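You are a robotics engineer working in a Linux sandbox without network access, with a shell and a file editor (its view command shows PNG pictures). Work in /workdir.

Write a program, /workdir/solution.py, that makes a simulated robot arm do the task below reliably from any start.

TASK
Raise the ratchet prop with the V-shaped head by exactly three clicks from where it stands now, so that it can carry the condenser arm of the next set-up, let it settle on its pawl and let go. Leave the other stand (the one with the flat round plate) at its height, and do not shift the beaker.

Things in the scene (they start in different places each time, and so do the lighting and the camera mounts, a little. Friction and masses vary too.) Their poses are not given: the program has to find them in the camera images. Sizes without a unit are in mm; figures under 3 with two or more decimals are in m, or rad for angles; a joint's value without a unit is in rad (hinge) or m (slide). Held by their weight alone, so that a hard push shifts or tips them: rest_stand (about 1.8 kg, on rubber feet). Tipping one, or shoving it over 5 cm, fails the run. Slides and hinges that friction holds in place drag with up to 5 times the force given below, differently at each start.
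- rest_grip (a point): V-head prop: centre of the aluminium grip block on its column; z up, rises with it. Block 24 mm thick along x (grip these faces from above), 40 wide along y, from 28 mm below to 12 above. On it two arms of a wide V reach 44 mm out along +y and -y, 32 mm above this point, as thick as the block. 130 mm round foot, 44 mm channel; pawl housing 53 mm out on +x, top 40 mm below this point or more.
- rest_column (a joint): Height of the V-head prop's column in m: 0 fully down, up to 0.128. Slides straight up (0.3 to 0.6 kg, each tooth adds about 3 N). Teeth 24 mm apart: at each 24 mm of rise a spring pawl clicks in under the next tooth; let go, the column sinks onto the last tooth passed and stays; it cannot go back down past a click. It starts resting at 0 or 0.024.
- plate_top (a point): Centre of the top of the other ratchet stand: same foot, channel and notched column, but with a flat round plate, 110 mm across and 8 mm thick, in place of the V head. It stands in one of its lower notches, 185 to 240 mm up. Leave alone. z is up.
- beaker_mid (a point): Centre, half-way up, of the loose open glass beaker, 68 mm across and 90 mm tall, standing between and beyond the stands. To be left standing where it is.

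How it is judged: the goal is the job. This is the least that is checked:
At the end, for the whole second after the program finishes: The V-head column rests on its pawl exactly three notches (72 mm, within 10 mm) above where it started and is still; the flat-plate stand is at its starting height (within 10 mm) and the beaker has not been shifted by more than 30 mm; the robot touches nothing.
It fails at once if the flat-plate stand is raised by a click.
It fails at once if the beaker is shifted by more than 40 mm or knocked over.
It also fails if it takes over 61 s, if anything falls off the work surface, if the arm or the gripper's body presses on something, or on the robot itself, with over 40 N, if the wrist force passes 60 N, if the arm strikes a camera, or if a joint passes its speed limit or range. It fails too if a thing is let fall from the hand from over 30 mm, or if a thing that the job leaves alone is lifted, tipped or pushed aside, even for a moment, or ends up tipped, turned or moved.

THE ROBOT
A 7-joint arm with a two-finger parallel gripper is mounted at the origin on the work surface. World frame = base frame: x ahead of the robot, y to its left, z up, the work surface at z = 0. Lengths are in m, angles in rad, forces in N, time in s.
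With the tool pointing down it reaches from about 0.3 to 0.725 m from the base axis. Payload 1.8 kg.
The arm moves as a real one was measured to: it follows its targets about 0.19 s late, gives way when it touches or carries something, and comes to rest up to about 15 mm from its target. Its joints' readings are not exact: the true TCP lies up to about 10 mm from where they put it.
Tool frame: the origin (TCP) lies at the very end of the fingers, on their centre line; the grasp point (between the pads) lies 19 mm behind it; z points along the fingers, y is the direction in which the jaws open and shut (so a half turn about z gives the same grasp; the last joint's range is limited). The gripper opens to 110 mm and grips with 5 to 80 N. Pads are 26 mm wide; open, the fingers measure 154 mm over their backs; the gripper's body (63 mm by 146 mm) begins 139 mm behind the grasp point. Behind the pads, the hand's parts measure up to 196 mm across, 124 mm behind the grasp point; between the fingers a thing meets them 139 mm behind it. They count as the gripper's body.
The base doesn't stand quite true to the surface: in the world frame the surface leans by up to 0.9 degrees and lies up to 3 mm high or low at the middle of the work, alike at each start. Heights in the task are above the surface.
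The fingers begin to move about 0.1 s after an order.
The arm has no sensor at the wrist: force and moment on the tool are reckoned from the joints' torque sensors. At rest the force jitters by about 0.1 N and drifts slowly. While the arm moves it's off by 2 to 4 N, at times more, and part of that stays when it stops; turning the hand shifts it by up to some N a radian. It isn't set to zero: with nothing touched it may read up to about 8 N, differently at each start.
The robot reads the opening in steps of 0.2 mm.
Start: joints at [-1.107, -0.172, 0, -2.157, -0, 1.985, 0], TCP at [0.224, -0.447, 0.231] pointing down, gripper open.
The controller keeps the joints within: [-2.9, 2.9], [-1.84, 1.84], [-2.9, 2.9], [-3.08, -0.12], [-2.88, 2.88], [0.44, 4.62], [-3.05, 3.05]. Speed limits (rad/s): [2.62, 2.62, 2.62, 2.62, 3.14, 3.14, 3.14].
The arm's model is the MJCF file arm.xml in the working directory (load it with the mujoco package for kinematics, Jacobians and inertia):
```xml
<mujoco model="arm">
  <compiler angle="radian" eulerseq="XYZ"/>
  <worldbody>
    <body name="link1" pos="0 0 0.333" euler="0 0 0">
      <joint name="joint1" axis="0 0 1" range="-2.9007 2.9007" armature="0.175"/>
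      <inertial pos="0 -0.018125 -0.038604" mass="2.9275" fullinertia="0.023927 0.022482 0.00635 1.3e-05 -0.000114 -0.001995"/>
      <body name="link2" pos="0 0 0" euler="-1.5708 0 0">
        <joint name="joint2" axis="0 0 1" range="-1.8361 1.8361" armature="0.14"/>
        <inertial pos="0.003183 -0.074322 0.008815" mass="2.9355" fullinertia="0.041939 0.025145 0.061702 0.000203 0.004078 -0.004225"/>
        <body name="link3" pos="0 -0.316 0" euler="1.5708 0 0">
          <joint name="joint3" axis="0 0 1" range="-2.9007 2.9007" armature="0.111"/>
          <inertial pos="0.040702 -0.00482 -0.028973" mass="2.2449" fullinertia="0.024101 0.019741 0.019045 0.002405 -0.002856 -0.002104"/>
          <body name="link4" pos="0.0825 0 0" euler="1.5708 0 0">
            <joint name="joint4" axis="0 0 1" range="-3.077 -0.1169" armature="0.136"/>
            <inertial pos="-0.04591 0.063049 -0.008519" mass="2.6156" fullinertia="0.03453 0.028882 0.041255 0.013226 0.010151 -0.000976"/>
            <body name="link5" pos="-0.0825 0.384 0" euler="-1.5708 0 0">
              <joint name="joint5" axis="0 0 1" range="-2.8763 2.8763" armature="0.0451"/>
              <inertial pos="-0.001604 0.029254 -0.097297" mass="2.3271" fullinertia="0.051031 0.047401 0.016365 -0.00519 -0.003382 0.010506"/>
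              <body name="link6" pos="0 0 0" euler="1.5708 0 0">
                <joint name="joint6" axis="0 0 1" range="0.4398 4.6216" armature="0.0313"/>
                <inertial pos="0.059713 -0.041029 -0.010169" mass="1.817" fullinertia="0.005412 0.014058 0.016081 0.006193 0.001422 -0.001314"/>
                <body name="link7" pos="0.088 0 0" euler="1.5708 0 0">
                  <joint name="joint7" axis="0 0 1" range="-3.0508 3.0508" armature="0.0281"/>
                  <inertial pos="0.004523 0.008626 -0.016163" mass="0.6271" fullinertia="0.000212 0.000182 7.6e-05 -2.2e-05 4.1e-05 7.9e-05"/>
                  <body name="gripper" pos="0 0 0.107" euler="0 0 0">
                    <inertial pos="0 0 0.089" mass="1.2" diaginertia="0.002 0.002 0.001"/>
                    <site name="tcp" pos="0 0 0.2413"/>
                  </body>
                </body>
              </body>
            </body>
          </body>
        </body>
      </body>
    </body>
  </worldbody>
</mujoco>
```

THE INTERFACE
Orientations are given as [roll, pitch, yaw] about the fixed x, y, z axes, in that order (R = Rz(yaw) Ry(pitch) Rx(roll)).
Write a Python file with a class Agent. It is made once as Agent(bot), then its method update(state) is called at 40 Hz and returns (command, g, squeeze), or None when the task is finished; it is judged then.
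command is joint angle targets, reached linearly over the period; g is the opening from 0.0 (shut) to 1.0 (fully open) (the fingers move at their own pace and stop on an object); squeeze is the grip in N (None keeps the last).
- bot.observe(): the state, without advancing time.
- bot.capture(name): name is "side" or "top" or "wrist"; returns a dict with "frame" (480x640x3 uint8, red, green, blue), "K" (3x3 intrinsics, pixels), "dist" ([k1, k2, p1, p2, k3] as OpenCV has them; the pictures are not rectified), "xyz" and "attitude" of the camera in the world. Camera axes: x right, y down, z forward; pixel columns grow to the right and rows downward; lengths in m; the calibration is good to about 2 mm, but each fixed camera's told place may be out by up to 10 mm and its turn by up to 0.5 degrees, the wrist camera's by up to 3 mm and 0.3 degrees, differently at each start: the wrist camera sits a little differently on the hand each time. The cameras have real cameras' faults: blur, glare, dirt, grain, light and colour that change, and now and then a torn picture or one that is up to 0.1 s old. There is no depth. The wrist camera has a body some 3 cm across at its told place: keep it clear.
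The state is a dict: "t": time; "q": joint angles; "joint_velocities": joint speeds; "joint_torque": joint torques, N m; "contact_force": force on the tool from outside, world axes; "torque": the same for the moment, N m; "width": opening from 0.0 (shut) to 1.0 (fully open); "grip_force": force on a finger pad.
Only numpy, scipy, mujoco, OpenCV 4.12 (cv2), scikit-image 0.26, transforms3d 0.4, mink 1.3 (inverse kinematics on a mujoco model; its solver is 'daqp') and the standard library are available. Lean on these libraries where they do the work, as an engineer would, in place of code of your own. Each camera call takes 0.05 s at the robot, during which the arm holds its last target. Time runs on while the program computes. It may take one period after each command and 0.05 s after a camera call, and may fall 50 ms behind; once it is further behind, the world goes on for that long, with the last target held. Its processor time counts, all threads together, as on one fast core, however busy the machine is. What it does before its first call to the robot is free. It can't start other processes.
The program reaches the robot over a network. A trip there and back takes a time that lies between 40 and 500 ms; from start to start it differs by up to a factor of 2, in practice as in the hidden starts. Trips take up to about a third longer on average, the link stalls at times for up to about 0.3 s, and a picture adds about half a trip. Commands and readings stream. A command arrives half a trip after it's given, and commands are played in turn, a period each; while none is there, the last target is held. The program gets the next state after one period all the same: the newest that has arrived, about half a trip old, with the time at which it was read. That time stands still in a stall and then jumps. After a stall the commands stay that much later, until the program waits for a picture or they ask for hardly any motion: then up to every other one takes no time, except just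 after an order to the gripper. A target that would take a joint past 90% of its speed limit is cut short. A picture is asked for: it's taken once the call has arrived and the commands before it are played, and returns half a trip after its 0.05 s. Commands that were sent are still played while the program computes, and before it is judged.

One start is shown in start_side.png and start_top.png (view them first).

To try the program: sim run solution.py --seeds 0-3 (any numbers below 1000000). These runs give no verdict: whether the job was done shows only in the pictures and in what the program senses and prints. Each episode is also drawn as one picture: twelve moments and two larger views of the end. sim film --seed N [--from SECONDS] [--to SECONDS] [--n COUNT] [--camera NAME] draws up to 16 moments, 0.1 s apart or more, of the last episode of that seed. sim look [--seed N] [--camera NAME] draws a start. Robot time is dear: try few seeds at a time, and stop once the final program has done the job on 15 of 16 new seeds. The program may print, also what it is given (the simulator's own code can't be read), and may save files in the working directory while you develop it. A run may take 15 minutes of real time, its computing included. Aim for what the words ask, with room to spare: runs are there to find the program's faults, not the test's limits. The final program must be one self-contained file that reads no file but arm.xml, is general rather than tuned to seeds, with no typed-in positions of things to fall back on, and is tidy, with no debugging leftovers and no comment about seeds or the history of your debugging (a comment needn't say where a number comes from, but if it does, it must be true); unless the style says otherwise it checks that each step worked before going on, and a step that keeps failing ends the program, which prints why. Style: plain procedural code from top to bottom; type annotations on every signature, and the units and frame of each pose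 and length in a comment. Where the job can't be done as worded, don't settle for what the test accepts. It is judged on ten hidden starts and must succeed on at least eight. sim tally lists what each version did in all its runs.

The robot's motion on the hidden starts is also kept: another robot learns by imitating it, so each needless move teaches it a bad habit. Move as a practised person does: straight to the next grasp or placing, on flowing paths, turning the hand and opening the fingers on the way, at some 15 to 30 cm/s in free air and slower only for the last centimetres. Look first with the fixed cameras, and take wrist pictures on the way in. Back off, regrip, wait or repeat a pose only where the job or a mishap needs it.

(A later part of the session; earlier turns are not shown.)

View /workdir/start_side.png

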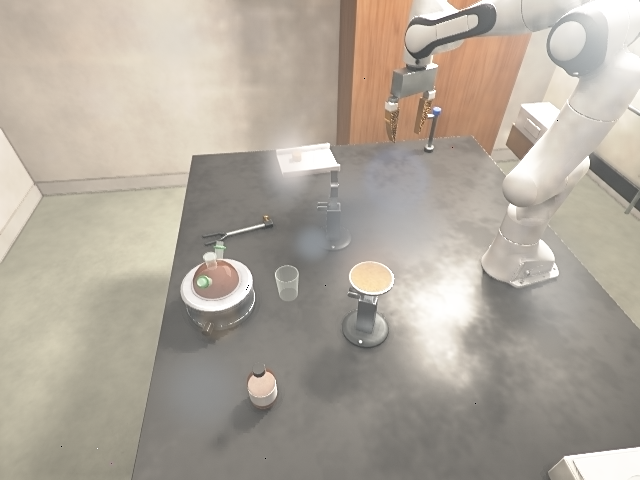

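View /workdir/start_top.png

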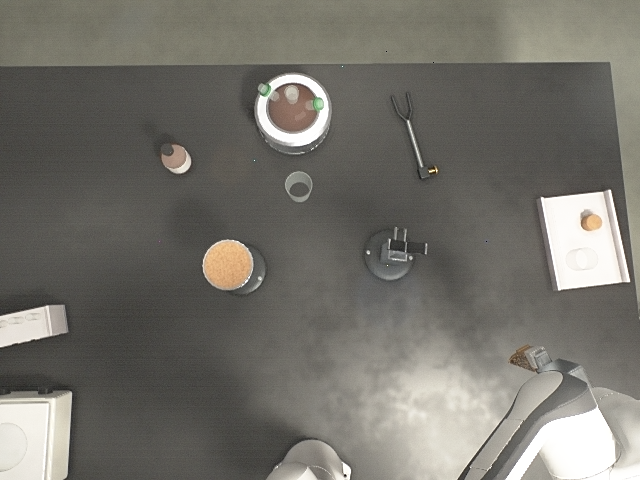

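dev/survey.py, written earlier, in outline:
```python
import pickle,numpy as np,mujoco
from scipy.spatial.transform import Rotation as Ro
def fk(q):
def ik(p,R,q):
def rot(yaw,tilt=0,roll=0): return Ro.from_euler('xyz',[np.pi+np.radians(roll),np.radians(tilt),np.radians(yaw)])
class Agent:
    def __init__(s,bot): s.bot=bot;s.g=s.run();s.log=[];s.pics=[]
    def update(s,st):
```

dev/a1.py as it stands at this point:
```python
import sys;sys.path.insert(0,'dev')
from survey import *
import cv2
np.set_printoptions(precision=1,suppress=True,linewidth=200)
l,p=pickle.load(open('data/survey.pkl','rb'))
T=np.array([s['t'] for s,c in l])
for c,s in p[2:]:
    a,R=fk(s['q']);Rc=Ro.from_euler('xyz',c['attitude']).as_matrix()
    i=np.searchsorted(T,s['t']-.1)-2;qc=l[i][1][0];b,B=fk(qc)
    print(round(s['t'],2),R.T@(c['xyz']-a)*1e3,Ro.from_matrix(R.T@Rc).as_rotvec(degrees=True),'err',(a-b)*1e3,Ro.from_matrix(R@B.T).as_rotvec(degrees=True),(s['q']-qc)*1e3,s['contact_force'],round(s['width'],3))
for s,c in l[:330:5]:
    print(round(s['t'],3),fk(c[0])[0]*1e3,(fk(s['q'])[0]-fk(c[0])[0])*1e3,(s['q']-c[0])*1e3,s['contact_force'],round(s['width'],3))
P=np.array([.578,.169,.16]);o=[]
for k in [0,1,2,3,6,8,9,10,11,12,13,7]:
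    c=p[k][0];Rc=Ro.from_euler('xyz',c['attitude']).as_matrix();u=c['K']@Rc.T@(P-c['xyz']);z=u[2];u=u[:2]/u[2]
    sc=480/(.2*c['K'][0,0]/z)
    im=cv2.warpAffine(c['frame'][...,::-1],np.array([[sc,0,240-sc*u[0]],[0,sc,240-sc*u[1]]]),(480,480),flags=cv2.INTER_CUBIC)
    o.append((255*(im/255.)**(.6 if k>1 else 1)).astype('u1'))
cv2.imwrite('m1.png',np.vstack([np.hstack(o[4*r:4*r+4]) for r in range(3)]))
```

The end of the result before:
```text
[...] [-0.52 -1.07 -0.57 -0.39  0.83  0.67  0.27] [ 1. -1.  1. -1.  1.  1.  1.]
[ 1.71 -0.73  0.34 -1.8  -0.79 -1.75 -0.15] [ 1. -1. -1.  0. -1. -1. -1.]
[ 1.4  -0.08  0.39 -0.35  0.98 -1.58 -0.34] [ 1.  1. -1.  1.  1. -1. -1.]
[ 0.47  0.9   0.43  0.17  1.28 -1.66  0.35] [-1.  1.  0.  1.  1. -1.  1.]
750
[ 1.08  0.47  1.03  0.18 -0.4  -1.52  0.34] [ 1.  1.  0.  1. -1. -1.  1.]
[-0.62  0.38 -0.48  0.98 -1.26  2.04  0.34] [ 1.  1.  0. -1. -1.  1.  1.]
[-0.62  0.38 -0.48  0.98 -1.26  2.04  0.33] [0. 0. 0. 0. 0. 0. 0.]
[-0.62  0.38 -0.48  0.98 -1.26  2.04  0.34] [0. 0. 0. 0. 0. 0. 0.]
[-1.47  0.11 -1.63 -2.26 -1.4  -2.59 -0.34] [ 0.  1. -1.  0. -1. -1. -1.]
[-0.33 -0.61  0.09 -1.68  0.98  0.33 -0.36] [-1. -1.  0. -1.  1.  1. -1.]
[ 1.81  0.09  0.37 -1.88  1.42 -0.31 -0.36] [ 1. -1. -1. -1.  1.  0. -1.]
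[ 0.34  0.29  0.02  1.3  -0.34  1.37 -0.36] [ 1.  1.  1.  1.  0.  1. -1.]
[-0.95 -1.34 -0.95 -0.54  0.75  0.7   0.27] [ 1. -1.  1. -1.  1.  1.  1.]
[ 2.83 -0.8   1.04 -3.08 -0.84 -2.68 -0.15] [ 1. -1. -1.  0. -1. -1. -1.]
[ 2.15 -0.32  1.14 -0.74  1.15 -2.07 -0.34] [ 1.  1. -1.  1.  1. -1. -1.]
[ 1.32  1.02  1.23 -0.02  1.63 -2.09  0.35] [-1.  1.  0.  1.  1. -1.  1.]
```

```bash
cd /workdir; cat > dev/a3.py <<'E'
import sys;sys.path.insert(0,'dev')
from survey import *
import cv2
from scipy.optimize import least_squares
np.set_printoptions(precision=2,suppress=True,linewidth=200)
l,p=pickle.load(open('data/survey.pkl','rb'));l=l[1:-1]
T=np.array([s['t'] for s,c in l]);Q=np.array([s['q'] for s,c in l]);V=np.array([s['joint_velocities'] for s,c in l]);C=np.array([c[0] for s,c in l])
cut=[0]+[np.searchsorted(T,s['t']-.03) for c,s in p[2:]]
print(cut,[(round(T[b-2]-T[a]-(b-2-a)*.025,3)) for a,b in zip(cut,cut[1:])])
Js=[];Ms=[];Cs=[];m.opt.gravity[:]=0
for q,v in zip(Q,V):
    d.qpos[:]=q;d.qvel[:]=v;mujoco.mj_forward(m,d);J=np.zeros((6,7));mujoco.mj_jacSite(m,d,J[:3],J[3:],0);Js.append(J);M=np.zeros((7,7))
    for k in range(7): mujoco.mj_mulM(m,d,M[k],np.eye(7)[k])
    Ms.append(M);Cs.append(d.qfrc_bias.copy())
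Js=np.array(Js);A=np.array([(np.interp(T+.05,T,v)-np.interp(T-.05,T,v))/.1 for v in V.T]).T
In=np.einsum('nij,nj->ni',Ms,A)+Cs
def res(x):
    kx=np.repeat(x[:2],3);dx=np.repeat(x[2:4],3);dq=x[4:11];f=x[11:18];b=x[18:25];o=[]
    for k,(a,e) in enumerate(zip(cut,cut[1:])):
        n=np.arange(e-a)*.025;t=np.median(T[a:e]-n)+n+x[25+k]
        E=np.array([np.interp(T[a:e],t,c) for c in C[a:e].T]).T-Q[a:e];J=Js[a:e];v=V[a:e]
        tau=E*[40,30,50,25,35,25,10]+np.einsum('nji,nj->ni',J,kx*np.einsum('nij,nj->ni',J,E)-dx*np.einsum('nij,nj->ni',J,v))-dq*v-f*np.sign(v)-b-In[a:e]
        o.append(tau*(abs(v)>.01))
    return np.vstack(o).ravel()
s=least_squares(res,np.r_[400,15,37,2,4,6,5,5,3,2,1,np.ones(7),np.zeros(7),np.ones(12)*.2],loss='soft_l1',f_scale=.1,x_scale='jac')
x=s.x;print(x[:4],x[4:11],x[11:18],x[18:25],x[25:],sep='\n');r=s.fun.reshape(-1,7);print([np.median(abs(a[a!=0])).round(2) for a in r.T])
o=[]
for k in (2,4,5,9,11,13):
    c,s=p[k];a,R=fk(s['q']);Rc=Ro.from_euler('xyz',c['attitude']).as_matrix()
    im=cv2.resize(c['frame'][235:335,270:430,::-1],None,fx=5,fy=5,interpolation=cv2.INTER_CUBIC);im=(255*(im/255.)**.6).astype('u1')
    for sg in(-1,1):
      for x in(-.013,0,.013):
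       for z in (0,-.04,-.08):
        u=c['K']@Rc.T@(a+R@[x,sg*.055*s['width'],z]-c['xyz']);u=(u[:2]/u[2]-[270,235]+.5)*5;cv2.circle(im,tuple(u.astype(int).tolist()),2,(0,0,255),-1)
    o.append(im)
cv2.imwrite('m1.png',np.vstack([np.hstack(o[2*r:2*r+2]) for r in range(3)]))
E
python dev/a3.py
```

View /workdir/m1.png

```text
[0, np.int64(222), np.int64(284), np.int64(332), np.int64(380), np.int64(450), np.int64(521), np.int64(611), np.int64(688), np.int64(747), np.int64(839), np.int64(911), np.int64(1067)] [np.float64(0.008), np.float64(-0.017), np.float64(0.025), np.float64(-0.042), np.float64(0.0), np.float64(0.008), np.float64(-0.017), np.float64(0.008), np.float64(0.008), np.float64(-0.025), np.float64(-0.017), np.float64(0.042)]
[22.51 -2.65 -5.15 -0.47]
[6.96 6.4  9.48 6.12 5.57 3.25 1.57]
[0.34 0.49 0.09 0.57 0.63 0.54 0.12]
[ 0.22 -0.07 -0.16 -0.04  0.22 -0.05 -0.04]
[0.34 0.25 0.2  0.21 4.24 0.3  0.34 0.32 0.28 0.34 0.33 0.32]
[np.float64(0.48), np.float64(0.38), np.float64(0.65), np.float64(0.33), np.float64(0.17), np.float64(0.24), np.float64(0.07)]
```

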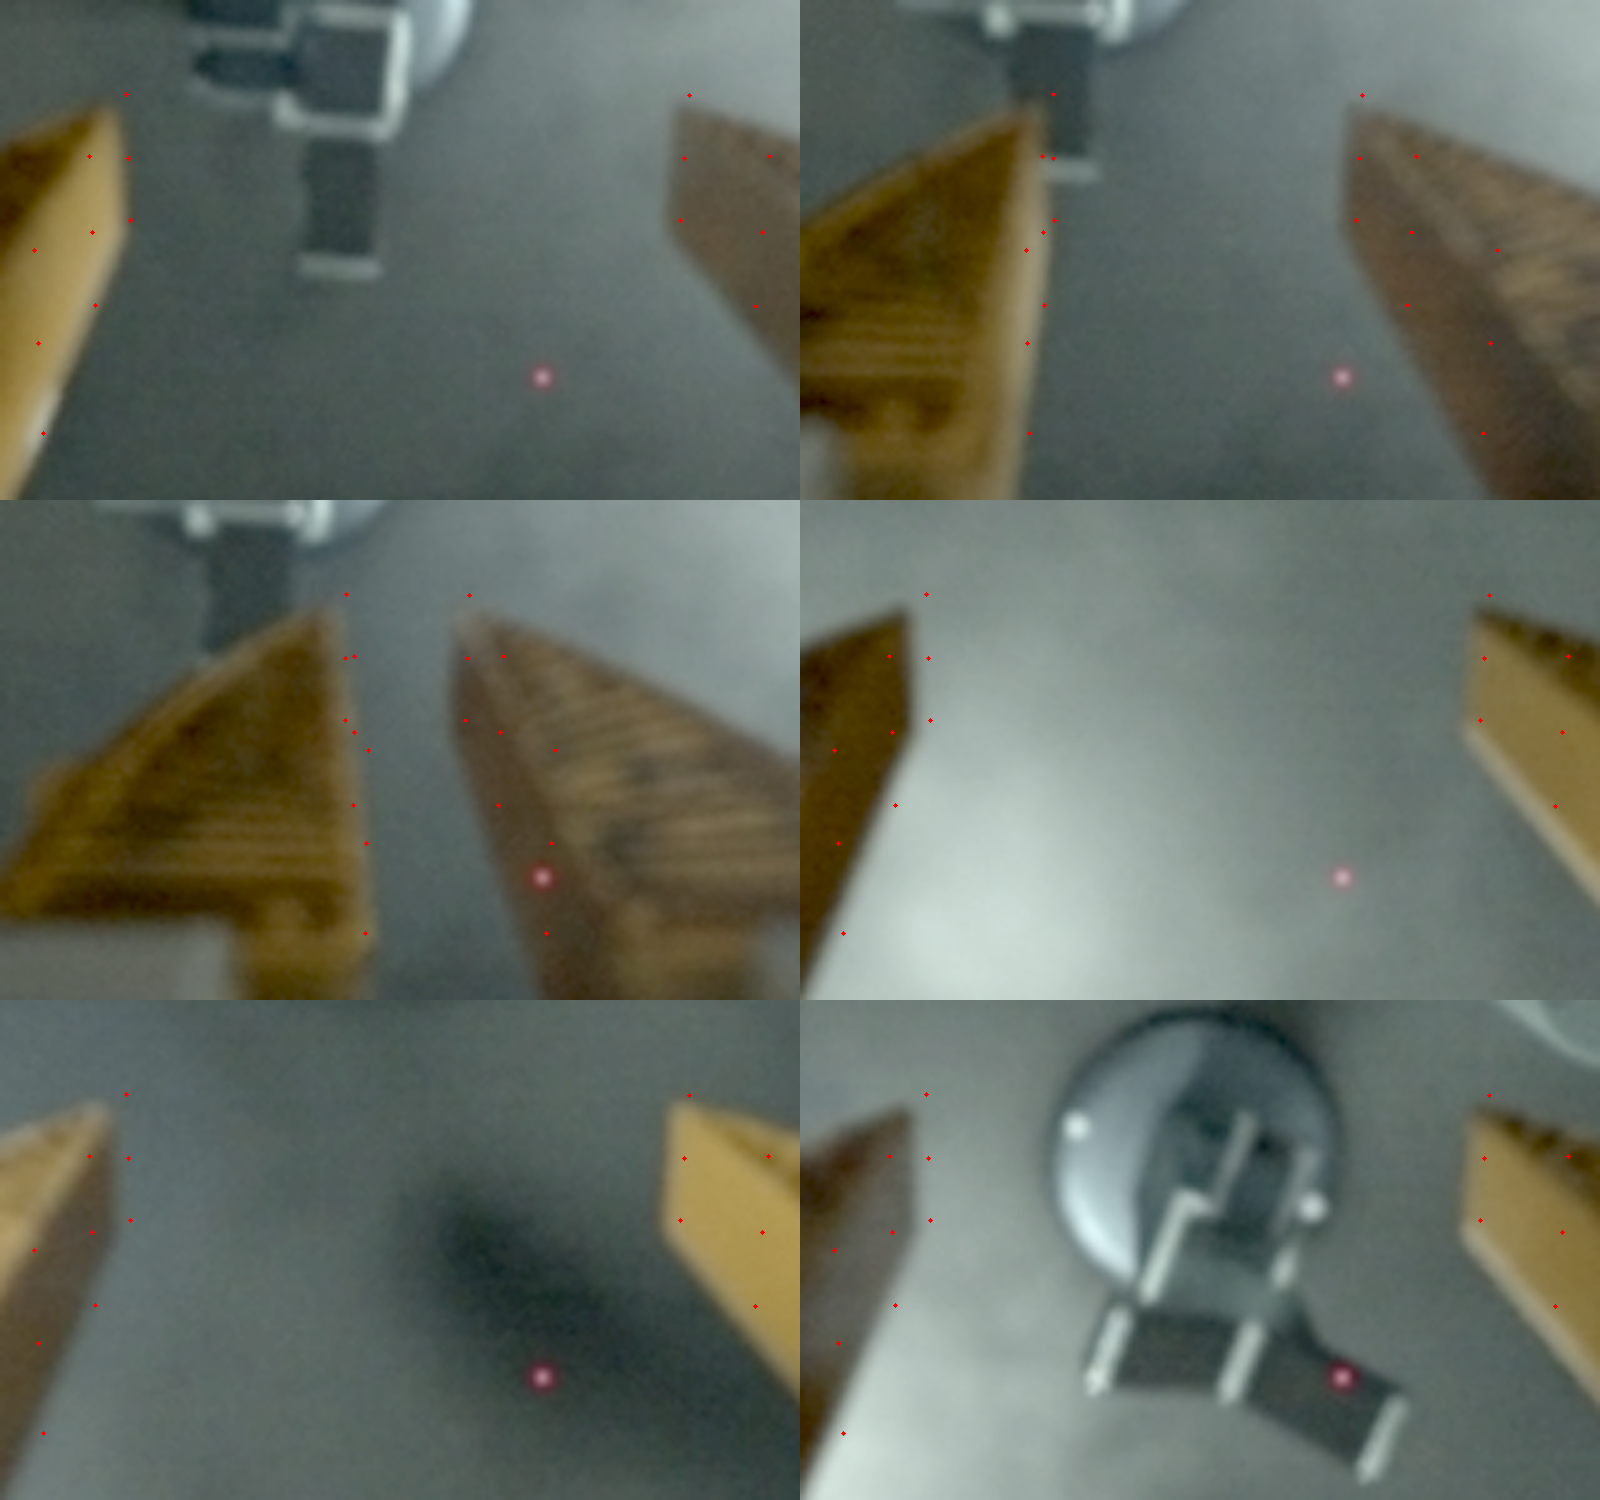

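```bash
cd /workdir; cat > dev/a4.py <<'E'
import sys;sys.path.insert(0,'dev')
from survey import *
from scipy.optimize import least_squares
from multiprocessing import Pool
np.set_printoptions(precision=2,suppress=True,linewidth=200)
l,p=pickle.load(open('data/survey.pkl','rb'));l=l[1:-1]
T=np.array([s['t'] for s,c in l]);Q=np.array([s['q'] for s,c in l]);C=np.array([c[0] for s,c in l])
cut=[0]+[np.searchsorted(T,s['t']-.03) for c,s in p[2:]]
seg=[s for k,s in enumerate(zip(cut,cut[1:])) if k not in(2,3)]
m.opt.gravity[:]=0;m.opt.timestep=.005;m.opt.integrator=3;m.dof_solimp[:,:2]=.999
def res(x):
    kx=np.repeat(x[:2],3);dx=np.repeat(x[2:4],3);m.dof_damping[:]=x[4:11];m.dof_frictionloss[:]=abs(x[11:18]);b=x[18:25];o=[];J=np.zeros((6,7));kq=x[25:32]
    for k,(a,e) in enumerate(seg):
        n=np.arange(e-a)*.025;t=np.median(T[a:e]-n)+n+x[32+k];ts=np.arange(T[a],T[e-1]+.01,.005)
        U=np.array([np.interp(ts,t,c) for c in C[a:e].T]).T;d.qpos[:]=Q[a];d.qvel[:]=0;mujoco.mj_forward(m,d);r=[]
        for u in U:
            r.append(d.qpos.copy());mujoco.mj_jacSite(m,d,J[:3],J[3:],0);E=u-d.qpos
            d.qfrc_applied[:]=kq*E+J.T@(kx*(J@E)-dx*(J@d.qvel))-b;mujoco.mj_step(m,d)
        o.append(np.array([np.interp(T[a:e],ts,c) for c in np.array(r).T]).T-Q[a:e])
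    return np.vstack(o).ravel()*1e3
x0=np.r_[400,15,37,2,4,6,5,5,3,2,1,np.ones(6),.35,np.zeros(7),40,30,50,25,35,25,10,np.ones(10)*.28];sc=np.r_[x0[:18],np.ones(7),x0[25:]]
def f(y): return res(x0+(y-1)*sc)
with Pool(4) as P:
    def jac(y):
        r=P.map(f,[y]+list(y+.01*np.eye(len(y))));return ((np.array(r[1:])-r[0])/.01).T
    s=least_squares(f,np.ones(len(x0)),jac,loss='soft_l1',f_scale=1,max_nfev=30)
x=x0+(s.x-1)*sc;print(x[:4],x[4:11],x[11:18],x[18:25],x[25:32],x[32:],sep='\n');r=s.fun.reshape(-1,7);print(np.median(abs(r),0),r.std(0))
E
time OMP_NUM_THREADS=1 python dev/a4.py
```

```text
[308.6   18.54  26.16   2.67]
[20.66  9.61 16.41  6.12 13.84  4.1   2.3 ]
[1.5  0.89 0.8  0.73 2.64 1.63 0.38]
[-0.41 -0.21 -0.71 -0.44  0.15 -0.47 -0.01]
[125.4   40.23 103.85  23.09 107.04  52.38  15.61]
[0.35 0.32 0.34 0.31 0.34 0.34 0.33 0.35 0.35 0.33]
[1.81 1.79 2.79 1.86 1.23 1.36 2.45] [ 7.19  4.72 16.33  4.66  3.13  4.52 14.13]

real	0m18.420s
user	1m0.136s
sys	0m0.165s
```

```bash
cd /workdir; sed -i 's/kq=x\[25:32\]/kq=x0[25:32]/; s/np.ones(10)\*.28/np.ones(10)*.35/; s/max_nfev=30/max_nfev=50/' dev/a4.py; cat >> dev/a4.py <<'E'
i=0
for a,e in seg: print(r[i:i+e-a].std(0),r[i+e-a-1]);i+=e-a
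print(r[:222:6])
E
time OMP_NUM_THREADS=1 python dev/a4.py
```

```text
[266.49  18.89  34.74   3.17]
[7.98 7.97 8.54 5.96 4.69 1.73 1.62]
[0.55 0.64 0.46 0.68 0.92 0.98 0.31]
[-0.16 -0.14 -0.26 -0.38  0.03 -0.33  0.  ]
[ 477.03 -508.57 1526.35  950.85  911.6  -325.73  257.78]
[0.33 0.29 0.33 0.29 0.31 0.31 0.31 0.33 0.33 0.31]
[2.41 2.12 2.76 2.13 1.85 2.44 2.98] [ 7.22  5.09 16.45  4.85  3.81  4.38 14.13]
[3.98 3.82 5.8  4.08 4.06 2.39 6.29] [-1.02  4.21  3.57  0.4  -0.13  0.88  3.26]
[3.01 1.98 0.86 3.07 1.44 1.63 2.53] [-3.78  0.21  3.22  6.29 -0.35  2.02  0.72]
[1.11 2.53 1.98 1.63 2.41 2.57 2.67] [-1.26 -2.72 -0.67 -3.21 -1.05  0.44 -4.46]
[2.45 3.15 0.75 1.72 1.93 1.92 2.67] [ 0.05 -2.29  1.09 -1.59  0.6   3.24 -2.09]
[3.29 2.12 3.68 1.51 1.59 1.45 6.5 ] [ 7.81 -0.75 -0.7   1.09  0.51 -2.47  2.8 ]
[3.78 5.09 3.3  1.2  3.02 1.59 4.61] [ 3.13 -5.67  5.34  0.42  6.16  0.63 -0.03]
[4.71 1.64 3.4  4.72 1.67 6.78 3.07] [-1.26 -1.09  1.29  3.78 -1.45  0.39  2.14]
[16.27  5.44 51.37  8.63  4.22  7.77 42.81] [ 4.87 -2.42  9.66 -8.5   3.05  6.86 12.34]
[11.62  7.89  2.94  6.28  4.29  2.16  6.83] [ 6.47 -3.4   5.62 -4.86 -3.83  6.41  7.89]
[5.32 4.55 2.97 4.41 1.99 4.03 4.48] [ 8.25  6.03 -6.36  1.61  1.79 -2.84  4.86]
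[[  0.     0.     0.     0.     0.     0.     0.  ]
 [  0.    -0.     0.     0.    -0.     0.    -0.  ]
 [  0.01  -0.     0.01   0.01  -0.     0.01  -0.01]
 [  0.01  -0.01  -0.02   0.01  -0.01   0.01  -0.  ]
 [  0.13   1.57  -2.72  -2.99   0.    -1.67   0.1 ]
 [  0.31   4.1   -4.21  -4.01   0.03  -2.07   0.64]
 [ -0.62  11.5   -6.31  -4.69   1.79   1.34  -2.06]
 [ -0.85  14.2   -6.44  -5.03   3.18   2.11  -3.12]
 [  0.66  11.03  -4.53  -4.7    3.07   0.5   -1.01]
 [  2.86   4.15  -1.98  -3.84   2.98  -2.67   2.42]
 [  3.41   1.15  -1.36  -3.55   3.17  -2.8    3.52]
 [  3.42   1.12  -2.27  -3.55   4.47  -2.6    1.96]
 [  2.83   1.12  -4.57  -3.57   5.75  -3.14  -0.78]
 [  0.96   1.37  -7.82  -3.95   6.87  -3.83  -5.88]
 [ -0.81   3.49  -9.73  -4.03   8.26  -4.1   -7.88]
 [ -0.69   4.85  -9.01  -4.24   9.18  -3.98  -6.34]
 [ -0.28   6.57  -8.81  -3.91   9.5   -3.69  -5.76]
 [ -1.1    8.77 -10.99  -2.47   9.41  -3.6   -8.51]
 [ -1.64   9.22 -12.4   -1.82   9.12  -3.55 -10.43]
 [ -1.71   8.97 -13.44  -1.63   8.52  -3.3  -11.87]
 [ -1.25   8.01 -14.    -1.87   7.69  -3.06 -12.66]
 [ -0.75   7.06 -14.04  -0.58   7.13  -3.02 -12.82]
 [  0.52   7.02 -14.14   2.07   6.85  -2.97 -12.32]
 [  3.73   7.54 -11.41   5.06   7.06  -2.86  -5.19]
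 [  7.21   7.54  -3.17   8.8    6.65  -2.77   6.29]
 [  7.2    4.1   -0.09   8.8    3.85  -0.51   8.6 ]
 [  7.16   1.5    0.52   7.51  -3.5    2.42   8.77]
 [  7.94   1.53   1.22   7.16  -4.66   2.81   8.36]
 [ 13.01   3.23  -0.45   7.16  -4.27   2.79   8.92]
 [ 12.75   2.86   0.38   5.87  -2.51   2.73   7.65]
 [  8.24   0.67   2.16   3.01  -0.25   2.65   4.73]
 [  3.6   -0.98   3.3    0.48   1.14   2.55   2.31]
 [ -0.35  -1.28   3.58  -1.33   1.85   1.42   0.51]
 [ -2.21   0.26   3.55  -1.54   1.5    1.01   0.32]
 [ -2.25   2.37   3.56  -0.97   0.78   1.2    1.29]
 [ -1.68   4.1    3.56  -0.18   0.25   1.2    2.38]
 [ -1.31   4.22   3.57   0.19   0.04   1.     2.96]]

real	0m13.351s
user	0m41.138s
sys	0m0.166s
```

```bash
cd /workdir; cat > dev/part1.py <<'E'
"""Raise the V-head ratchet prop by three clicks, seat it on its pawl and let go.

The prop is found by fitting a wire model of its edges to the two fixed cameras' pictures and
then to a wrist picture taken just above it. The hand grips the block, lifts it to between the
third and fourth tooth, lowers it until the pawl takes the weight, and withdraws.

Units are m, rad, N and s unless a comment says otherwise. Frames:
  world: the robot's base frame, z up.
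  tool:  origin at the TCP, z along the fingers, y along the jaws' travel.
  prop:  origin under the middle of the foot, z up the column, x towards the pawl housing.
"""
from collections.abc import Generator
from dataclasses import dataclass
from typing import Any, NamedTuple

import cv2
import mink
import mujoco
import numpy as np
from scipy.interpolate import BPoly
from scipy.ndimage import map_coordinates
from scipy.optimize import minimize
from scipy.spatial.transform import Rotation, Slerp
from skimage.feature import peak_local_max

Array = np.ndarray
Command = tuple[Array, float, float]  # joint targets (rad), opening (0 to 1), squeeze (N)
UP = np.array([0.0, 0.0, 1.0])

# The prop; lengths in m, prop frame.
CLICKS = 3
PITCH = 0.024  # from tooth to tooth
START_NOTCHES = (0, 1)
ALL_NOTCHES = range(6)
GRIP_HEIGHT = 0.192  # of the grip point with the column fully down
BLOCK_THICKNESS = 0.024
V_TOP = 0.032  # above the grip point
FOOT_RADIUS = 0.065
FOOT_EDGE_HEIGHT = 0.005
# Slightly undersized solids, which decide what edges a camera cannot see.
PROP_XML = """
<mujoco><worldbody>
  <geom type="box" pos="0 0 0.070" size="0.021 0.021 0.064"/>
  <body pos="0 0 0.192">
    <joint type="slide" axis="0 0 1"/>
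    <geom type="box" pos="0 0 -0.090" size="0.009 0.009 0.065"/>
    <geom type="box" pos="0 0 -0.009" size="0.0115 0.0195 0.019"/>
    <geom type="box" pos="0 0.021 0.018" euler="25 0 0" size="0.0115 0.022 0.003"/>
    <geom type="box" pos="0 -0.021 0.018" euler="-25 0 0" size="0.0115 0.022 0.003"/>
  </body>
</worldbody></mujoco>"""
PROP_MODEL = mujoco.MjModel.from_xml_string(PROP_XML)
PROP_DATA = mujoco.MjData(PROP_MODEL)

# The gripper; lengths in m, tool frame.
FULL_GAP = 0.110
PAD_HALF_WIDTH = 0.013


class StepFailed(Exception):
    """A step did not work; the message says why."""


class Prop(NamedTuple):
    grip: Array  # grip point, m, world
    turn: Rotation  # prop frame to world
    notch: int  # teeth by which the column stands above fully down


class Edges(NamedTuple):
    points: Array  # (n, 3) samples along the edges, m, in the frame their maker names
    tangents: Array  # (n, 3) unit directions of the edges, same frame
    bright: Array  # (n,) True for a thin bright line, False for an outline


class View(NamedTuple):
    xyz: Array  # camera's place, m, world
    axes: Array  # rotation matrix, camera frame to world
    intrinsics: Array  # pixels
    distortion: Array
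    slopes: Array  # (rows, columns, 5) derivatives of the picture: x, y, xx, xy, yy


# ---------------------------------------------------------------- edge models

def line(start: tuple[float, ...], end: tuple[float, ...], count: int, bright: bool) -> Edges:
    """Sample a straight edge between two points (m, any frame)."""
    span = np.subtract(end, start)
    points = start + np.outer((np.arange(count) + 0.5) / count, span)
    return Edges(points, np.tile(span / np.linalg.norm(span), (count, 1)), np.full(count, bright))


def join(parts: list[Edges]) -> Edges:
    return Edges(*map(np.concatenate, zip(*parts)))


def foot_edges(count: int) -> Edges:
    """The outline of the round foot (m, prop frame)."""
    angles = np.linspace(0.0, 2 * np.pi, count, endpoint=False)
    spokes = np.column_stack([np.cos(angles), np.sin(angles), np.zeros(count)])
    return Edges(FOOT_RADIUS * spokes + FOOT_EDGE_HEIGHT * UP, np.cross(UP, spokes),
                 np.full(count, False))


def prop_edges(notch: int) -> Edges:
    """The prop's edges with the column in the given notch (m, prop frame)."""
    half = BLOCK_THICKNESS / 2
    tip_y, tip_z = 0.039, GRIP_HEIGHT + notch * PITCH + V_TOP
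    valley_z = tip_z - 0.018
    rim, rim_z = 0.020, 0.137  # top of the channel
    cheek_y, cheek_z = 0.0107, 0.145  # tops of the pawl housing's two sides
    bolt_y, bolt_z = 0.057, 0.010  # bolt heads in the foot
    parts = [foot_edges(32), line((-half, 0, valley_z), (half, 0, valley_z), 8, True)]
    for s in (-1, 1):
        parts += [
            line((-half, s * tip_y, tip_z), (half, s * tip_y, tip_z), 8, True),
            line((half, 0, valley_z), (half, s * tip_y, tip_z), 6, False),
            line((-half, 0, valley_z), (-half, s * tip_y, tip_z), 6, False),
            line((-rim, s * rim, rim_z), (rim, s * rim, rim_z), 8, True),
            line((-rim, 0, rim_z), (-rim, s * rim, rim_z), 4, True),
            line((rim, s * cheek_y, rim_z), (rim, s * rim, rim_z), 2, True),
            line((0.023, s * cheek_y, cheek_z), (0.053, s * cheek_y, cheek_z), 6, True),
            line((-0.001, s * bolt_y, bolt_z), (0.001, s * bolt_y, bolt_z), 2, True),
            line((0, s * bolt_y - 0.001, bolt_z), (0, s * bolt_y + 0.001, bolt_z), 2, True),
        ]
    return join(parts)


PROP_EDGES = [prop_edges(notch) for notch in ALL_NOTCHES]


def seen_edges(prop: Prop, view: View) -> Edges:
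    """The edges that the prop does not hide from a camera (m from the grip point, prop axes)."""
    edges = PROP_EDGES[prop.notch]
    grip = (GRIP_HEIGHT + prop.notch * PITCH) * UP  # prop frame
    eye = prop.turn.apply(view.xyz - prop.grip, inverse=True) + grip  # prop frame
    rays = edges.points - eye
    ranges = np.linalg.norm(rays, axis=1)
    PROP_DATA.qpos[0] = prop.notch * PITCH
    mujoco.mj_kinematics(PROP_MODEL, PROP_DATA)
    hit = np.zeros(1, np.int32)
    hits = np.array([mujoco.mj_ray(PROP_MODEL, PROP_DATA, eye, ray, None, 1, -1, hit)
                     for ray in rays / ranges[:, None]])
    seen = (hits < 0) | (hits > ranges)
    return Edges(edges.points[seen] - grip, edges.tangents[seen], edges.bright[seen])


def placed(edges: Edges, origin: Array, turn: Rotation) -> Edges:
    """Carry edges into the world, given their frame's origin (m, world) and turn."""
    return Edges(turn.apply(edges.points) + origin, turn.apply(edges.tangents), edges.bright)


# ---------------------------------------------------------------- matching edges to pictures

def make_view(shot: dict[str, Any], colour: tuple[float, ...] = (0.3, 0.5, 0.2)) -> View:
    """Differentiate a mix of a picture's red, green and blue, relative to its local contrast."""
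    grey = cv2.GaussianBlur(shot["frame"].astype(np.float32) @ np.float32(colour), (0, 0), 0.8)
    dx, dy = (cv2.Sobel(grey, -1, *order, scale=1 / 8) for order in ((1, 0), (0, 1)))
    bends = [cv2.Sobel(grey, -1, *order, scale=1 / 4) for order in ((2, 0), (1, 1), (0, 2))]
    contrast = np.sqrt(cv2.blur(dx * dx + dy * dy, (31, 31)) + 4.0)
    return View(np.array(shot["xyz"]), Rotation.from_euler("xyz", shot["attitude"]).as_matrix(),
                np.array(shot["K"]), np.array(shot["dist"]),
                cv2.merge([layer / contrast for layer in (dx, dy, *bends)]))


def project(view: View, points: Array) -> Array:
    """The pixels (column, row) of points (m, world)."""
    pixels, _ = cv2.projectPoints((points - view.xyz) @ view.axes, np.zeros(3), np.zeros(3),
                                  view.intrinsics, view.distortion)
    return pixels[:, 0]


def back_project(view: View, pixel: Array, height: float) -> Array:
    """The point (m, world) seen at a pixel (column, row) at a given height (m, world)."""
    flat = cv2.undistortPoints(np.float64([[pixel]]), view.intrinsics, view.distortion)
    ray = view.axes @ np.append(flat, 1.0)
    return view.xyz + ray * (height - view.xyz[2]) / ray[2]


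def edge_filters(view: View, edges: Edges) -> tuple[Array, Array]:
    """Pixels of edges (world), and weights on a view's slopes that answer to each edge."""
    both = project(view, np.vstack([edges.points, edges.points + 0.001 * edges.tangents]))
    pixels, ahead = np.split(both, 2)
    along = ahead - pixels
    ny, nx = (along * (-1, 1)).T / (np.linalg.norm(along, axis=1) + 1e-9)
    step, ridge = 0.7 * ~edges.bright, -1.5 * edges.bright
    return pixels, np.column_stack([step * nx, step * ny,
                                    ridge * nx * nx, ridge * 2 * nx * ny, ridge * ny * ny])


def agreement(slopes: Array, weights: Array, bright: Array) -> Array:
    """Mean evidence for the edges, at most 1; an outline may be darker on either side."""
    answers = np.tanh(np.einsum("...nk,nk->...n", slopes, weights))
    return np.where(bright, answers, np.abs(answers)).mean(axis=-1)


def score(view: View, edges: Edges) -> float:
    """How well edges (world) match a picture where they lie."""
    pixels, weights = edge_filters(view, edges)
    slopes = np.column_stack([map_coordinates(view.slopes[..., k], pixels.T[::-1], order=1)
                              for k in range(5)])
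    return float(agreement(slopes, weights, edges.bright))


def best_shift(view: View, edges: Edges, reach: int) -> tuple[float, Array]:
    """Slide edges (world) up to `reach` pixels over a picture: the best score and its shift."""
    pixels, weights = edge_filters(view, edges)
    shifts = np.mgrid[-reach:reach + 1, -reach:reach + 1].reshape(2, -1).T
    spots = np.rint(pixels).astype(int) + shifts[:, None]
    index = np.ravel_multi_index((spots[..., 1], spots[..., 0]), view.slopes.shape[:2], "clip")
    scores = agreement(view.slopes.reshape(-1, 5).take(index, axis=0),
                       weights.astype(np.float32), edges.bright)
    return float(scores.max()), shifts[scores.argmax()]


def slide_prop(view: View, prop: Prop, reach: int) -> tuple[float, Prop]:
    """Move the prop level by up to `reach` pixels to where it matches best: score and pose."""
    quality, shift = best_shift(view, placed(seen_edges(prop, view), prop.grip, prop.turn), reach)
    pixel = project(view, prop.grip[None])[0] + shift
    return quality, prop._replace(grip=back_project(view, pixel, prop.grip[2]))


def in_notch(prop: Prop, notch: int) -> Prop:
    """The same stand with its column in another notch."""
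    return Prop(prop.grip + (notch - prop.notch) * PITCH * prop.turn.apply(UP), prop.turn, notch)


def turned(prop: Prop, yaw: float) -> Prop:
    """The same stand turned about the vertical by `yaw` (rad)."""
    return prop._replace(turn=Rotation.from_rotvec(yaw * UP) * prop.turn)


# ---------------------------------------------------------------- finding the prop

def find_feet(top: View, count: int) -> list[Array]:
    """Places within the arm's reach (m, world) that look most like a stand's round foot."""
    rows, columns = top.slopes.shape[:2]
    middle = np.array([0.5, 0.0, 0.0])  # of the reach, world; only sets the foot's size in pixels
    pixels, weights = edge_filters(top, placed(foot_edges(48), middle, Rotation.identity()))
    dx, dy = cv2.split(top.slopes)[:2]
    votes = np.zeros((rows, columns), np.float32)
    for (right, down), weight in zip(np.rint(pixels - project(top, middle[None])), weights):
        answer = np.minimum(np.abs(cv2.addWeighted(dx, weight[0], dy, weight[1], 0.0)), 0.6)
        across = np.minimum(np.abs(cv2.addWeighted(dx, weight[1], dy, -weight[0], 0.0)), 0.6)
        votes += np.roll(answer - across, (-int(down), -int(right)), axis=(0, 1))
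    peaks = peak_local_max(cv2.GaussianBlur(votes, (0, 0), 1.0), min_distance=10, num_peaks=40)
    places = [back_project(top, peak[::-1], 0.0) for peak in peaks]
    return [p for p in places if p[0] > 0.2 and 0.3 < np.hypot(p[0], p[1]) < 0.75][:count]


def find_prop(top: View, side: View) -> tuple[float, Prop]:
    """Try the model on each likely foot; the poorer of the two pictures' scores counts."""
    trials = [slide_prop(top, Prop(foot + (GRIP_HEIGHT + notch * PITCH) * UP,
                                   Rotation.from_rotvec(yaw * UP), notch), 3)
              for foot in find_feet(top, 4) for notch in START_NOTCHES
              for yaw in np.radians(np.arange(0, 360, 12))]
    results = []
    for _, rough in sorted(trials, key=itemgetter(0))[-2:]:
        for notch in START_NOTCHES:
            above, prop = max((slide_prop(top, turned(in_notch(rough, notch), yaw), 2)
                               for yaw in np.radians(np.arange(-9, 10, 3))), key=itemgetter(0))
            aside, _ = slide_prop(side, prop, 14)
            results.append(((above + aside) / 2, prop))
    return max(results, key=itemgetter(0))


def align_with_fingers(shot: dict[str, Any], tcp: Array, hand: Rotation, gap: float) -> Array:
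    """The wrist camera's place (m, world) that puts the pads' outlines where they are seen.

    tcp (m, world) and hand are the tool's pose at the picture; gap (m) is the opening.
    """
    parts = []
    for y in (-gap / 2, gap / 2):  # tool frame
        parts += [line((PAD_HALF_WIDTH - 0.003, y, 0), (-PAD_HALF_WIDTH, y, 0), 12, False),
                  line((-PAD_HALF_WIDTH, y, 0), (-PAD_HALF_WIDTH, y, -0.05), 12, False)]
    pads = placed(join(parts), tcp, hand)
    view = make_view(shot, colour=(1.0, 0.0, -1.0))  # the fingers are orange
    view = view._replace(slopes=0.3 * view.slopes)

    def moved(millimetres: Array) -> View:
        return view._replace(xyz=view.xyz + view.axes[:, :2] @ millimetres / 1000)

    _, shift = best_shift(view, pads, 6)
    pixel_size = 1000 * np.linalg.norm(tcp - view.xyz) / view.intrinsics[0, 0]  # mm at the TCP
    return moved(climb(lambda x: score(moved(x), pads), -shift * pixel_size)).xyz


def climb(merit: Callable[[Array], float], start: Array) -> Array:
    """The nearest maximum of a function whose arguments move edges by about a pixel a unit."""
    simplex = start + np.vstack([np.zeros(len(start)), np.eye(len(start))])
    return minimize(lambda x: -merit(x), start, method="Nelder-Mead",
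                    options={"initial_simplex": simplex, "xatol": 0.1, "maxfev": 300}).x


def refine_prop(wrist: View, rough: Prop) -> tuple[float, Prop]:
    """Fit the prop's whole pose to a wrist picture taken from above it."""
    _, prop = slide_prop(wrist, rough, 24)
    for reach in (6, 3):
        _, prop = max((slide_prop(wrist, turned(prop, yaw), reach)
                       for yaw in np.radians([-reach, 0, reach])), key=itemgetter(0))
    return prop
E
sed -i 's/^from collections.abc import Generator/from collections.abc import Callable, Generator/; s/^from typing/from operator import itemgetter\nfrom typing/' dev/part1.py
mkdir -p looks; for s in $(seq 1 48); do f=$(sim look --seed $s --camera top | cut -d' ' -f2); mv $f looks/top$s.png; done
cat > dev/t1.py <<'E'
import sys,pickle,time;sys.path.insert(0,'dev')
from part1 import *
cv2.setNumThreads(1)
np.set_printoptions(precision=3,suppress=True,linewidth=200)
g=pickle.load(open('data/g00.pkl','rb'));o=[]
for s in range(1,49):
    c=dict(g['top'][0]);c['frame']=cv2.imread(f'looks/top{s}.png')[...,::-1];t=time.process_time();top=make_view(c);F=find_feet(top,4);t1=time.process_time()
    R=[max((slide_prop(top,Prop(f+(GRIP_HEIGHT+n*PITCH)*UP,Rotation.from_rotvec(y*UP),n),3) for n in (0,1) for y in np.radians(np.arange(0,360,12))),key=itemgetter(0)) for f in F]
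    q,p=max(R,key=itemgetter(0));print(s,np.array([r[0] for r in R]),p.grip,round(p.turn.as_rotvec(degrees=True)[2]),round(t1-t,2),round(time.process_time()-t1,2))
    u=project(top,p.grip[None]-.07*UP)[0].astype(int)-40;im=cv2.resize(c['frame'][u[1]:u[1]+80,u[0]:u[0]+80,::-1],None,fx=3,fy=3,interpolation=2)
    for w in project(top,placed(seen_edges(p,top),p.grip,p.turn).points): cv2.circle(im,tuple(((w-u+.5)*3).astype(int).tolist()),1,(0,0,255),-1)
    o.append(im)
cv2.imwrite('m1.png',np.vstack([np.hstack(o[8*r:8*r+8]) for r in range(6)]))
E
OMP_NUM_THREADS=1 python dev/t1.py; python -c "import mujoco;print(mujoco.__version__,mujoco.mj_multiRay.__doc__)"
```

View /workdir/m1.png

```text
1 [0.351 0.549 0.271 0.25 ] [0.584 0.167 0.192] 168 0.04 0.1
2 [0.465 0.673 0.316 0.339] [0.496 0.207 0.192] -48 0.04 0.1
3 [0.351 0.288 0.365 0.221] [ 0.464 -0.243  0.192] 180 0.04 0.1
4 [0.37  0.546 0.188 0.261] [ 0.527 -0.27   0.216] 48 0.04 0.1
5 [0.382 0.446 0.225 0.258] [0.615 0.215 0.216] -12 0.04 0.1
6 [0.403 0.659 0.3   0.3  ] [0.53  0.215 0.192] -12 0.04 0.1
7 [0.315 0.542 0.115 0.255] [0.538 0.221 0.216] -48 0.04 0.1
8 [0.349 0.552 0.254 0.273] [0.528 0.276 0.216] -36 0.04 0.09
9 [0.425 0.559 0.339 0.314] [0.449 0.136 0.192] 24 0.04 0.1
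10 [0.391 0.33  0.447 0.284] [ 0.576 -0.143  0.192] 132 0.04 0.1
11 [0.338 0.212 0.625 0.194] [ 0.594 -0.24   0.192] -48 0.04 0.1
12 [0.36  0.451 0.239 0.19 ] [ 0.491 -0.258  0.216] -36 0.04 0.1
13 [0.4   0.579 0.278 0.363] [0.523 0.185 0.192] -24 0.04 0.09
14 [0.343 0.674 0.306 0.268] [0.472 0.342 0.192] 48 0.04 0.09
15 [0.376 0.694 0.25  0.24 ] [ 0.483 -0.253  0.192] -48 0.04 0.1
16 [0.391 0.289 0.46  0.291] [0.53  0.135 0.216] 12 0.04 0.1
17 [0.367 0.623 0.172 0.144] [0.505 0.198 0.192] 36 0.04 0.1
18 [0.326 0.532 0.316 0.263] [ 0.565 -0.264  0.192] 120 0.04 0.1
19 [0.296 0.519 0.254 0.214] [ 0.481 -0.151  0.216] -48 0.04 0.11
20 [0.325 0.303 0.216 0.219] [ 0.528 -0.137  0.192] 180 0.04 0.1
21 [0.346 0.253 0.543 0.173] [0.502 0.345 0.192] 12 0.04 0.1
22 [0.377 0.276 0.273 0.485] [ 0.455 -0.273  0.216] -132 0.04 0.1
23 [0.365 0.185 0.504 0.158] [0.558 0.288 0.192] 180 0.04 0.1
24 [0.37  0.71  0.16  0.276] [0.529 0.311 0.192] -24 0.04 0.1
25 [0.395 0.597 0.236 0.292] [ 0.509 -0.297  0.192] -36 0.04 0.1
26 [0.384 0.467 0.267 0.191] [0.538 0.173 0.192] 24 0.04 0.1
27 [0.321 0.454 0.188 0.263] [ 0.542 -0.286  0.216] 168 0.04 0.1
28 [0.378 0.731 0.179 0.194] [ 0.589 -0.191  0.192] 0 0.04 0.1
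29 [0.301 0.695 0.271 0.3  ] [0.443 0.224 0.192] -24 0.04 0.1
30 [0.365 0.689 0.256 0.277] [0.519 0.313 0.192] -12 0.04 0.11
31 [0.451 0.393 0.284 0.348] [0.583 0.37  0.192] 12 0.04 0.1
32 [0.356 0.222 0.296 0.69 ] [ 0.594 -0.239  0.192] -12 0.04 0.1
33 [0.358 0.585 0.294 0.279] [ 0.567 -0.146  0.216] 12 0.04 0.1
34 [0.417 0.181 0.537 0.274] [0.451 0.269 0.192] 12 0.04 0.11
35 [0.333 0.632 0.231 0.223] [ 0.446 -0.331  0.216] 48 0.04 0.1
36 [0.333 0.19  0.396 0.203] [ 0.485 -0.235  0.192] -12 0.04 0.1
37 [0.302 0.34  0.677 0.256] [ 0.487 -0.246  0.192] 24 0.04 0.1
38 [0.358 0.589 0.273 0.17 ] [0.517 0.282 0.216] -36 0.04 0.1
39 [0.393 0.162 0.573 0.236] [ 0.608 -0.112  0.192] -12 0.04 0.1
40 [0.333 0.228 0.64  0.28 ] [ 0.551 -0.14   0.216] -48 0.04 0.1
41 [0.292 0.632 0.123 0.254] [ 0.625 -0.307  0.216] -156 0.04 0.1
42 [0.367 0.337 0.25  0.181] [ 0.555 -0.248  0.192] -24 0.04 0.1
43 [0.316 0.409 0.13  0.237] [ 0.451 -0.267  0.216] -24 0.04 0.1
44 [0.364 0.489 0.215 0.256] [ 0.516 -0.258  0.216] 24 0.04 0.1
45 [0.382 0.673 0.243 0.319] [0.469 0.29  0.192] 24 0.04 0.1
46 [0.656 0.235 0.099 0.173] [0.625 0.144 0.216] 12 0.04 0.1
47 [0.315 0.52  0.116 0.282] [0.514 0.164 0.192] 0 0.04 0.1
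48 [0.372 0.511 0.239 0.137] [0.525 0.249 0.192] -156 0.04 0.1
3.10.0 mj_multiRay(m: mujoco._structs.MjModel, d: mujoco._structs.MjData, pnt: typing.Annotated[numpy.typing.NDArray[numpy.float64], "[3, 1]"], vec: typing.Annotated[numpy.typing.NDArray[numpy.float64], "[m, 1]"], geomgroup: typing.Annotated[numpy.typing.NDArray[numpy.uint8], "[6, 1]"] | None, flg_static: bool, bodyexclude: typing.SupportsInt | typing.SupportsIndex, geomid: typing.Annotated[numpy.typing.NDArray[numpy.int32], "[m, 1]", "flags.writeable"], dist: typing.Annotated[numpy.typing.NDArray[numpy.float64], "[m, 1]", "flags.writeable"], normal: typing.Annotated[numpy.typing.NDArray[numpy.float64], "[m, 1]", "flags.writeable"] | None, nray: typing.SupportsInt | typing.SupportsIndex, cutoff: typing.SupportsFloat | typing.SupportsIndex) -> None

Intersect multiple rays emanating from a single point, compute normals if given. Similar semantics to mj_ray, but vec, normal and dist are arrays. Geoms further than cutoff are ignored.
```

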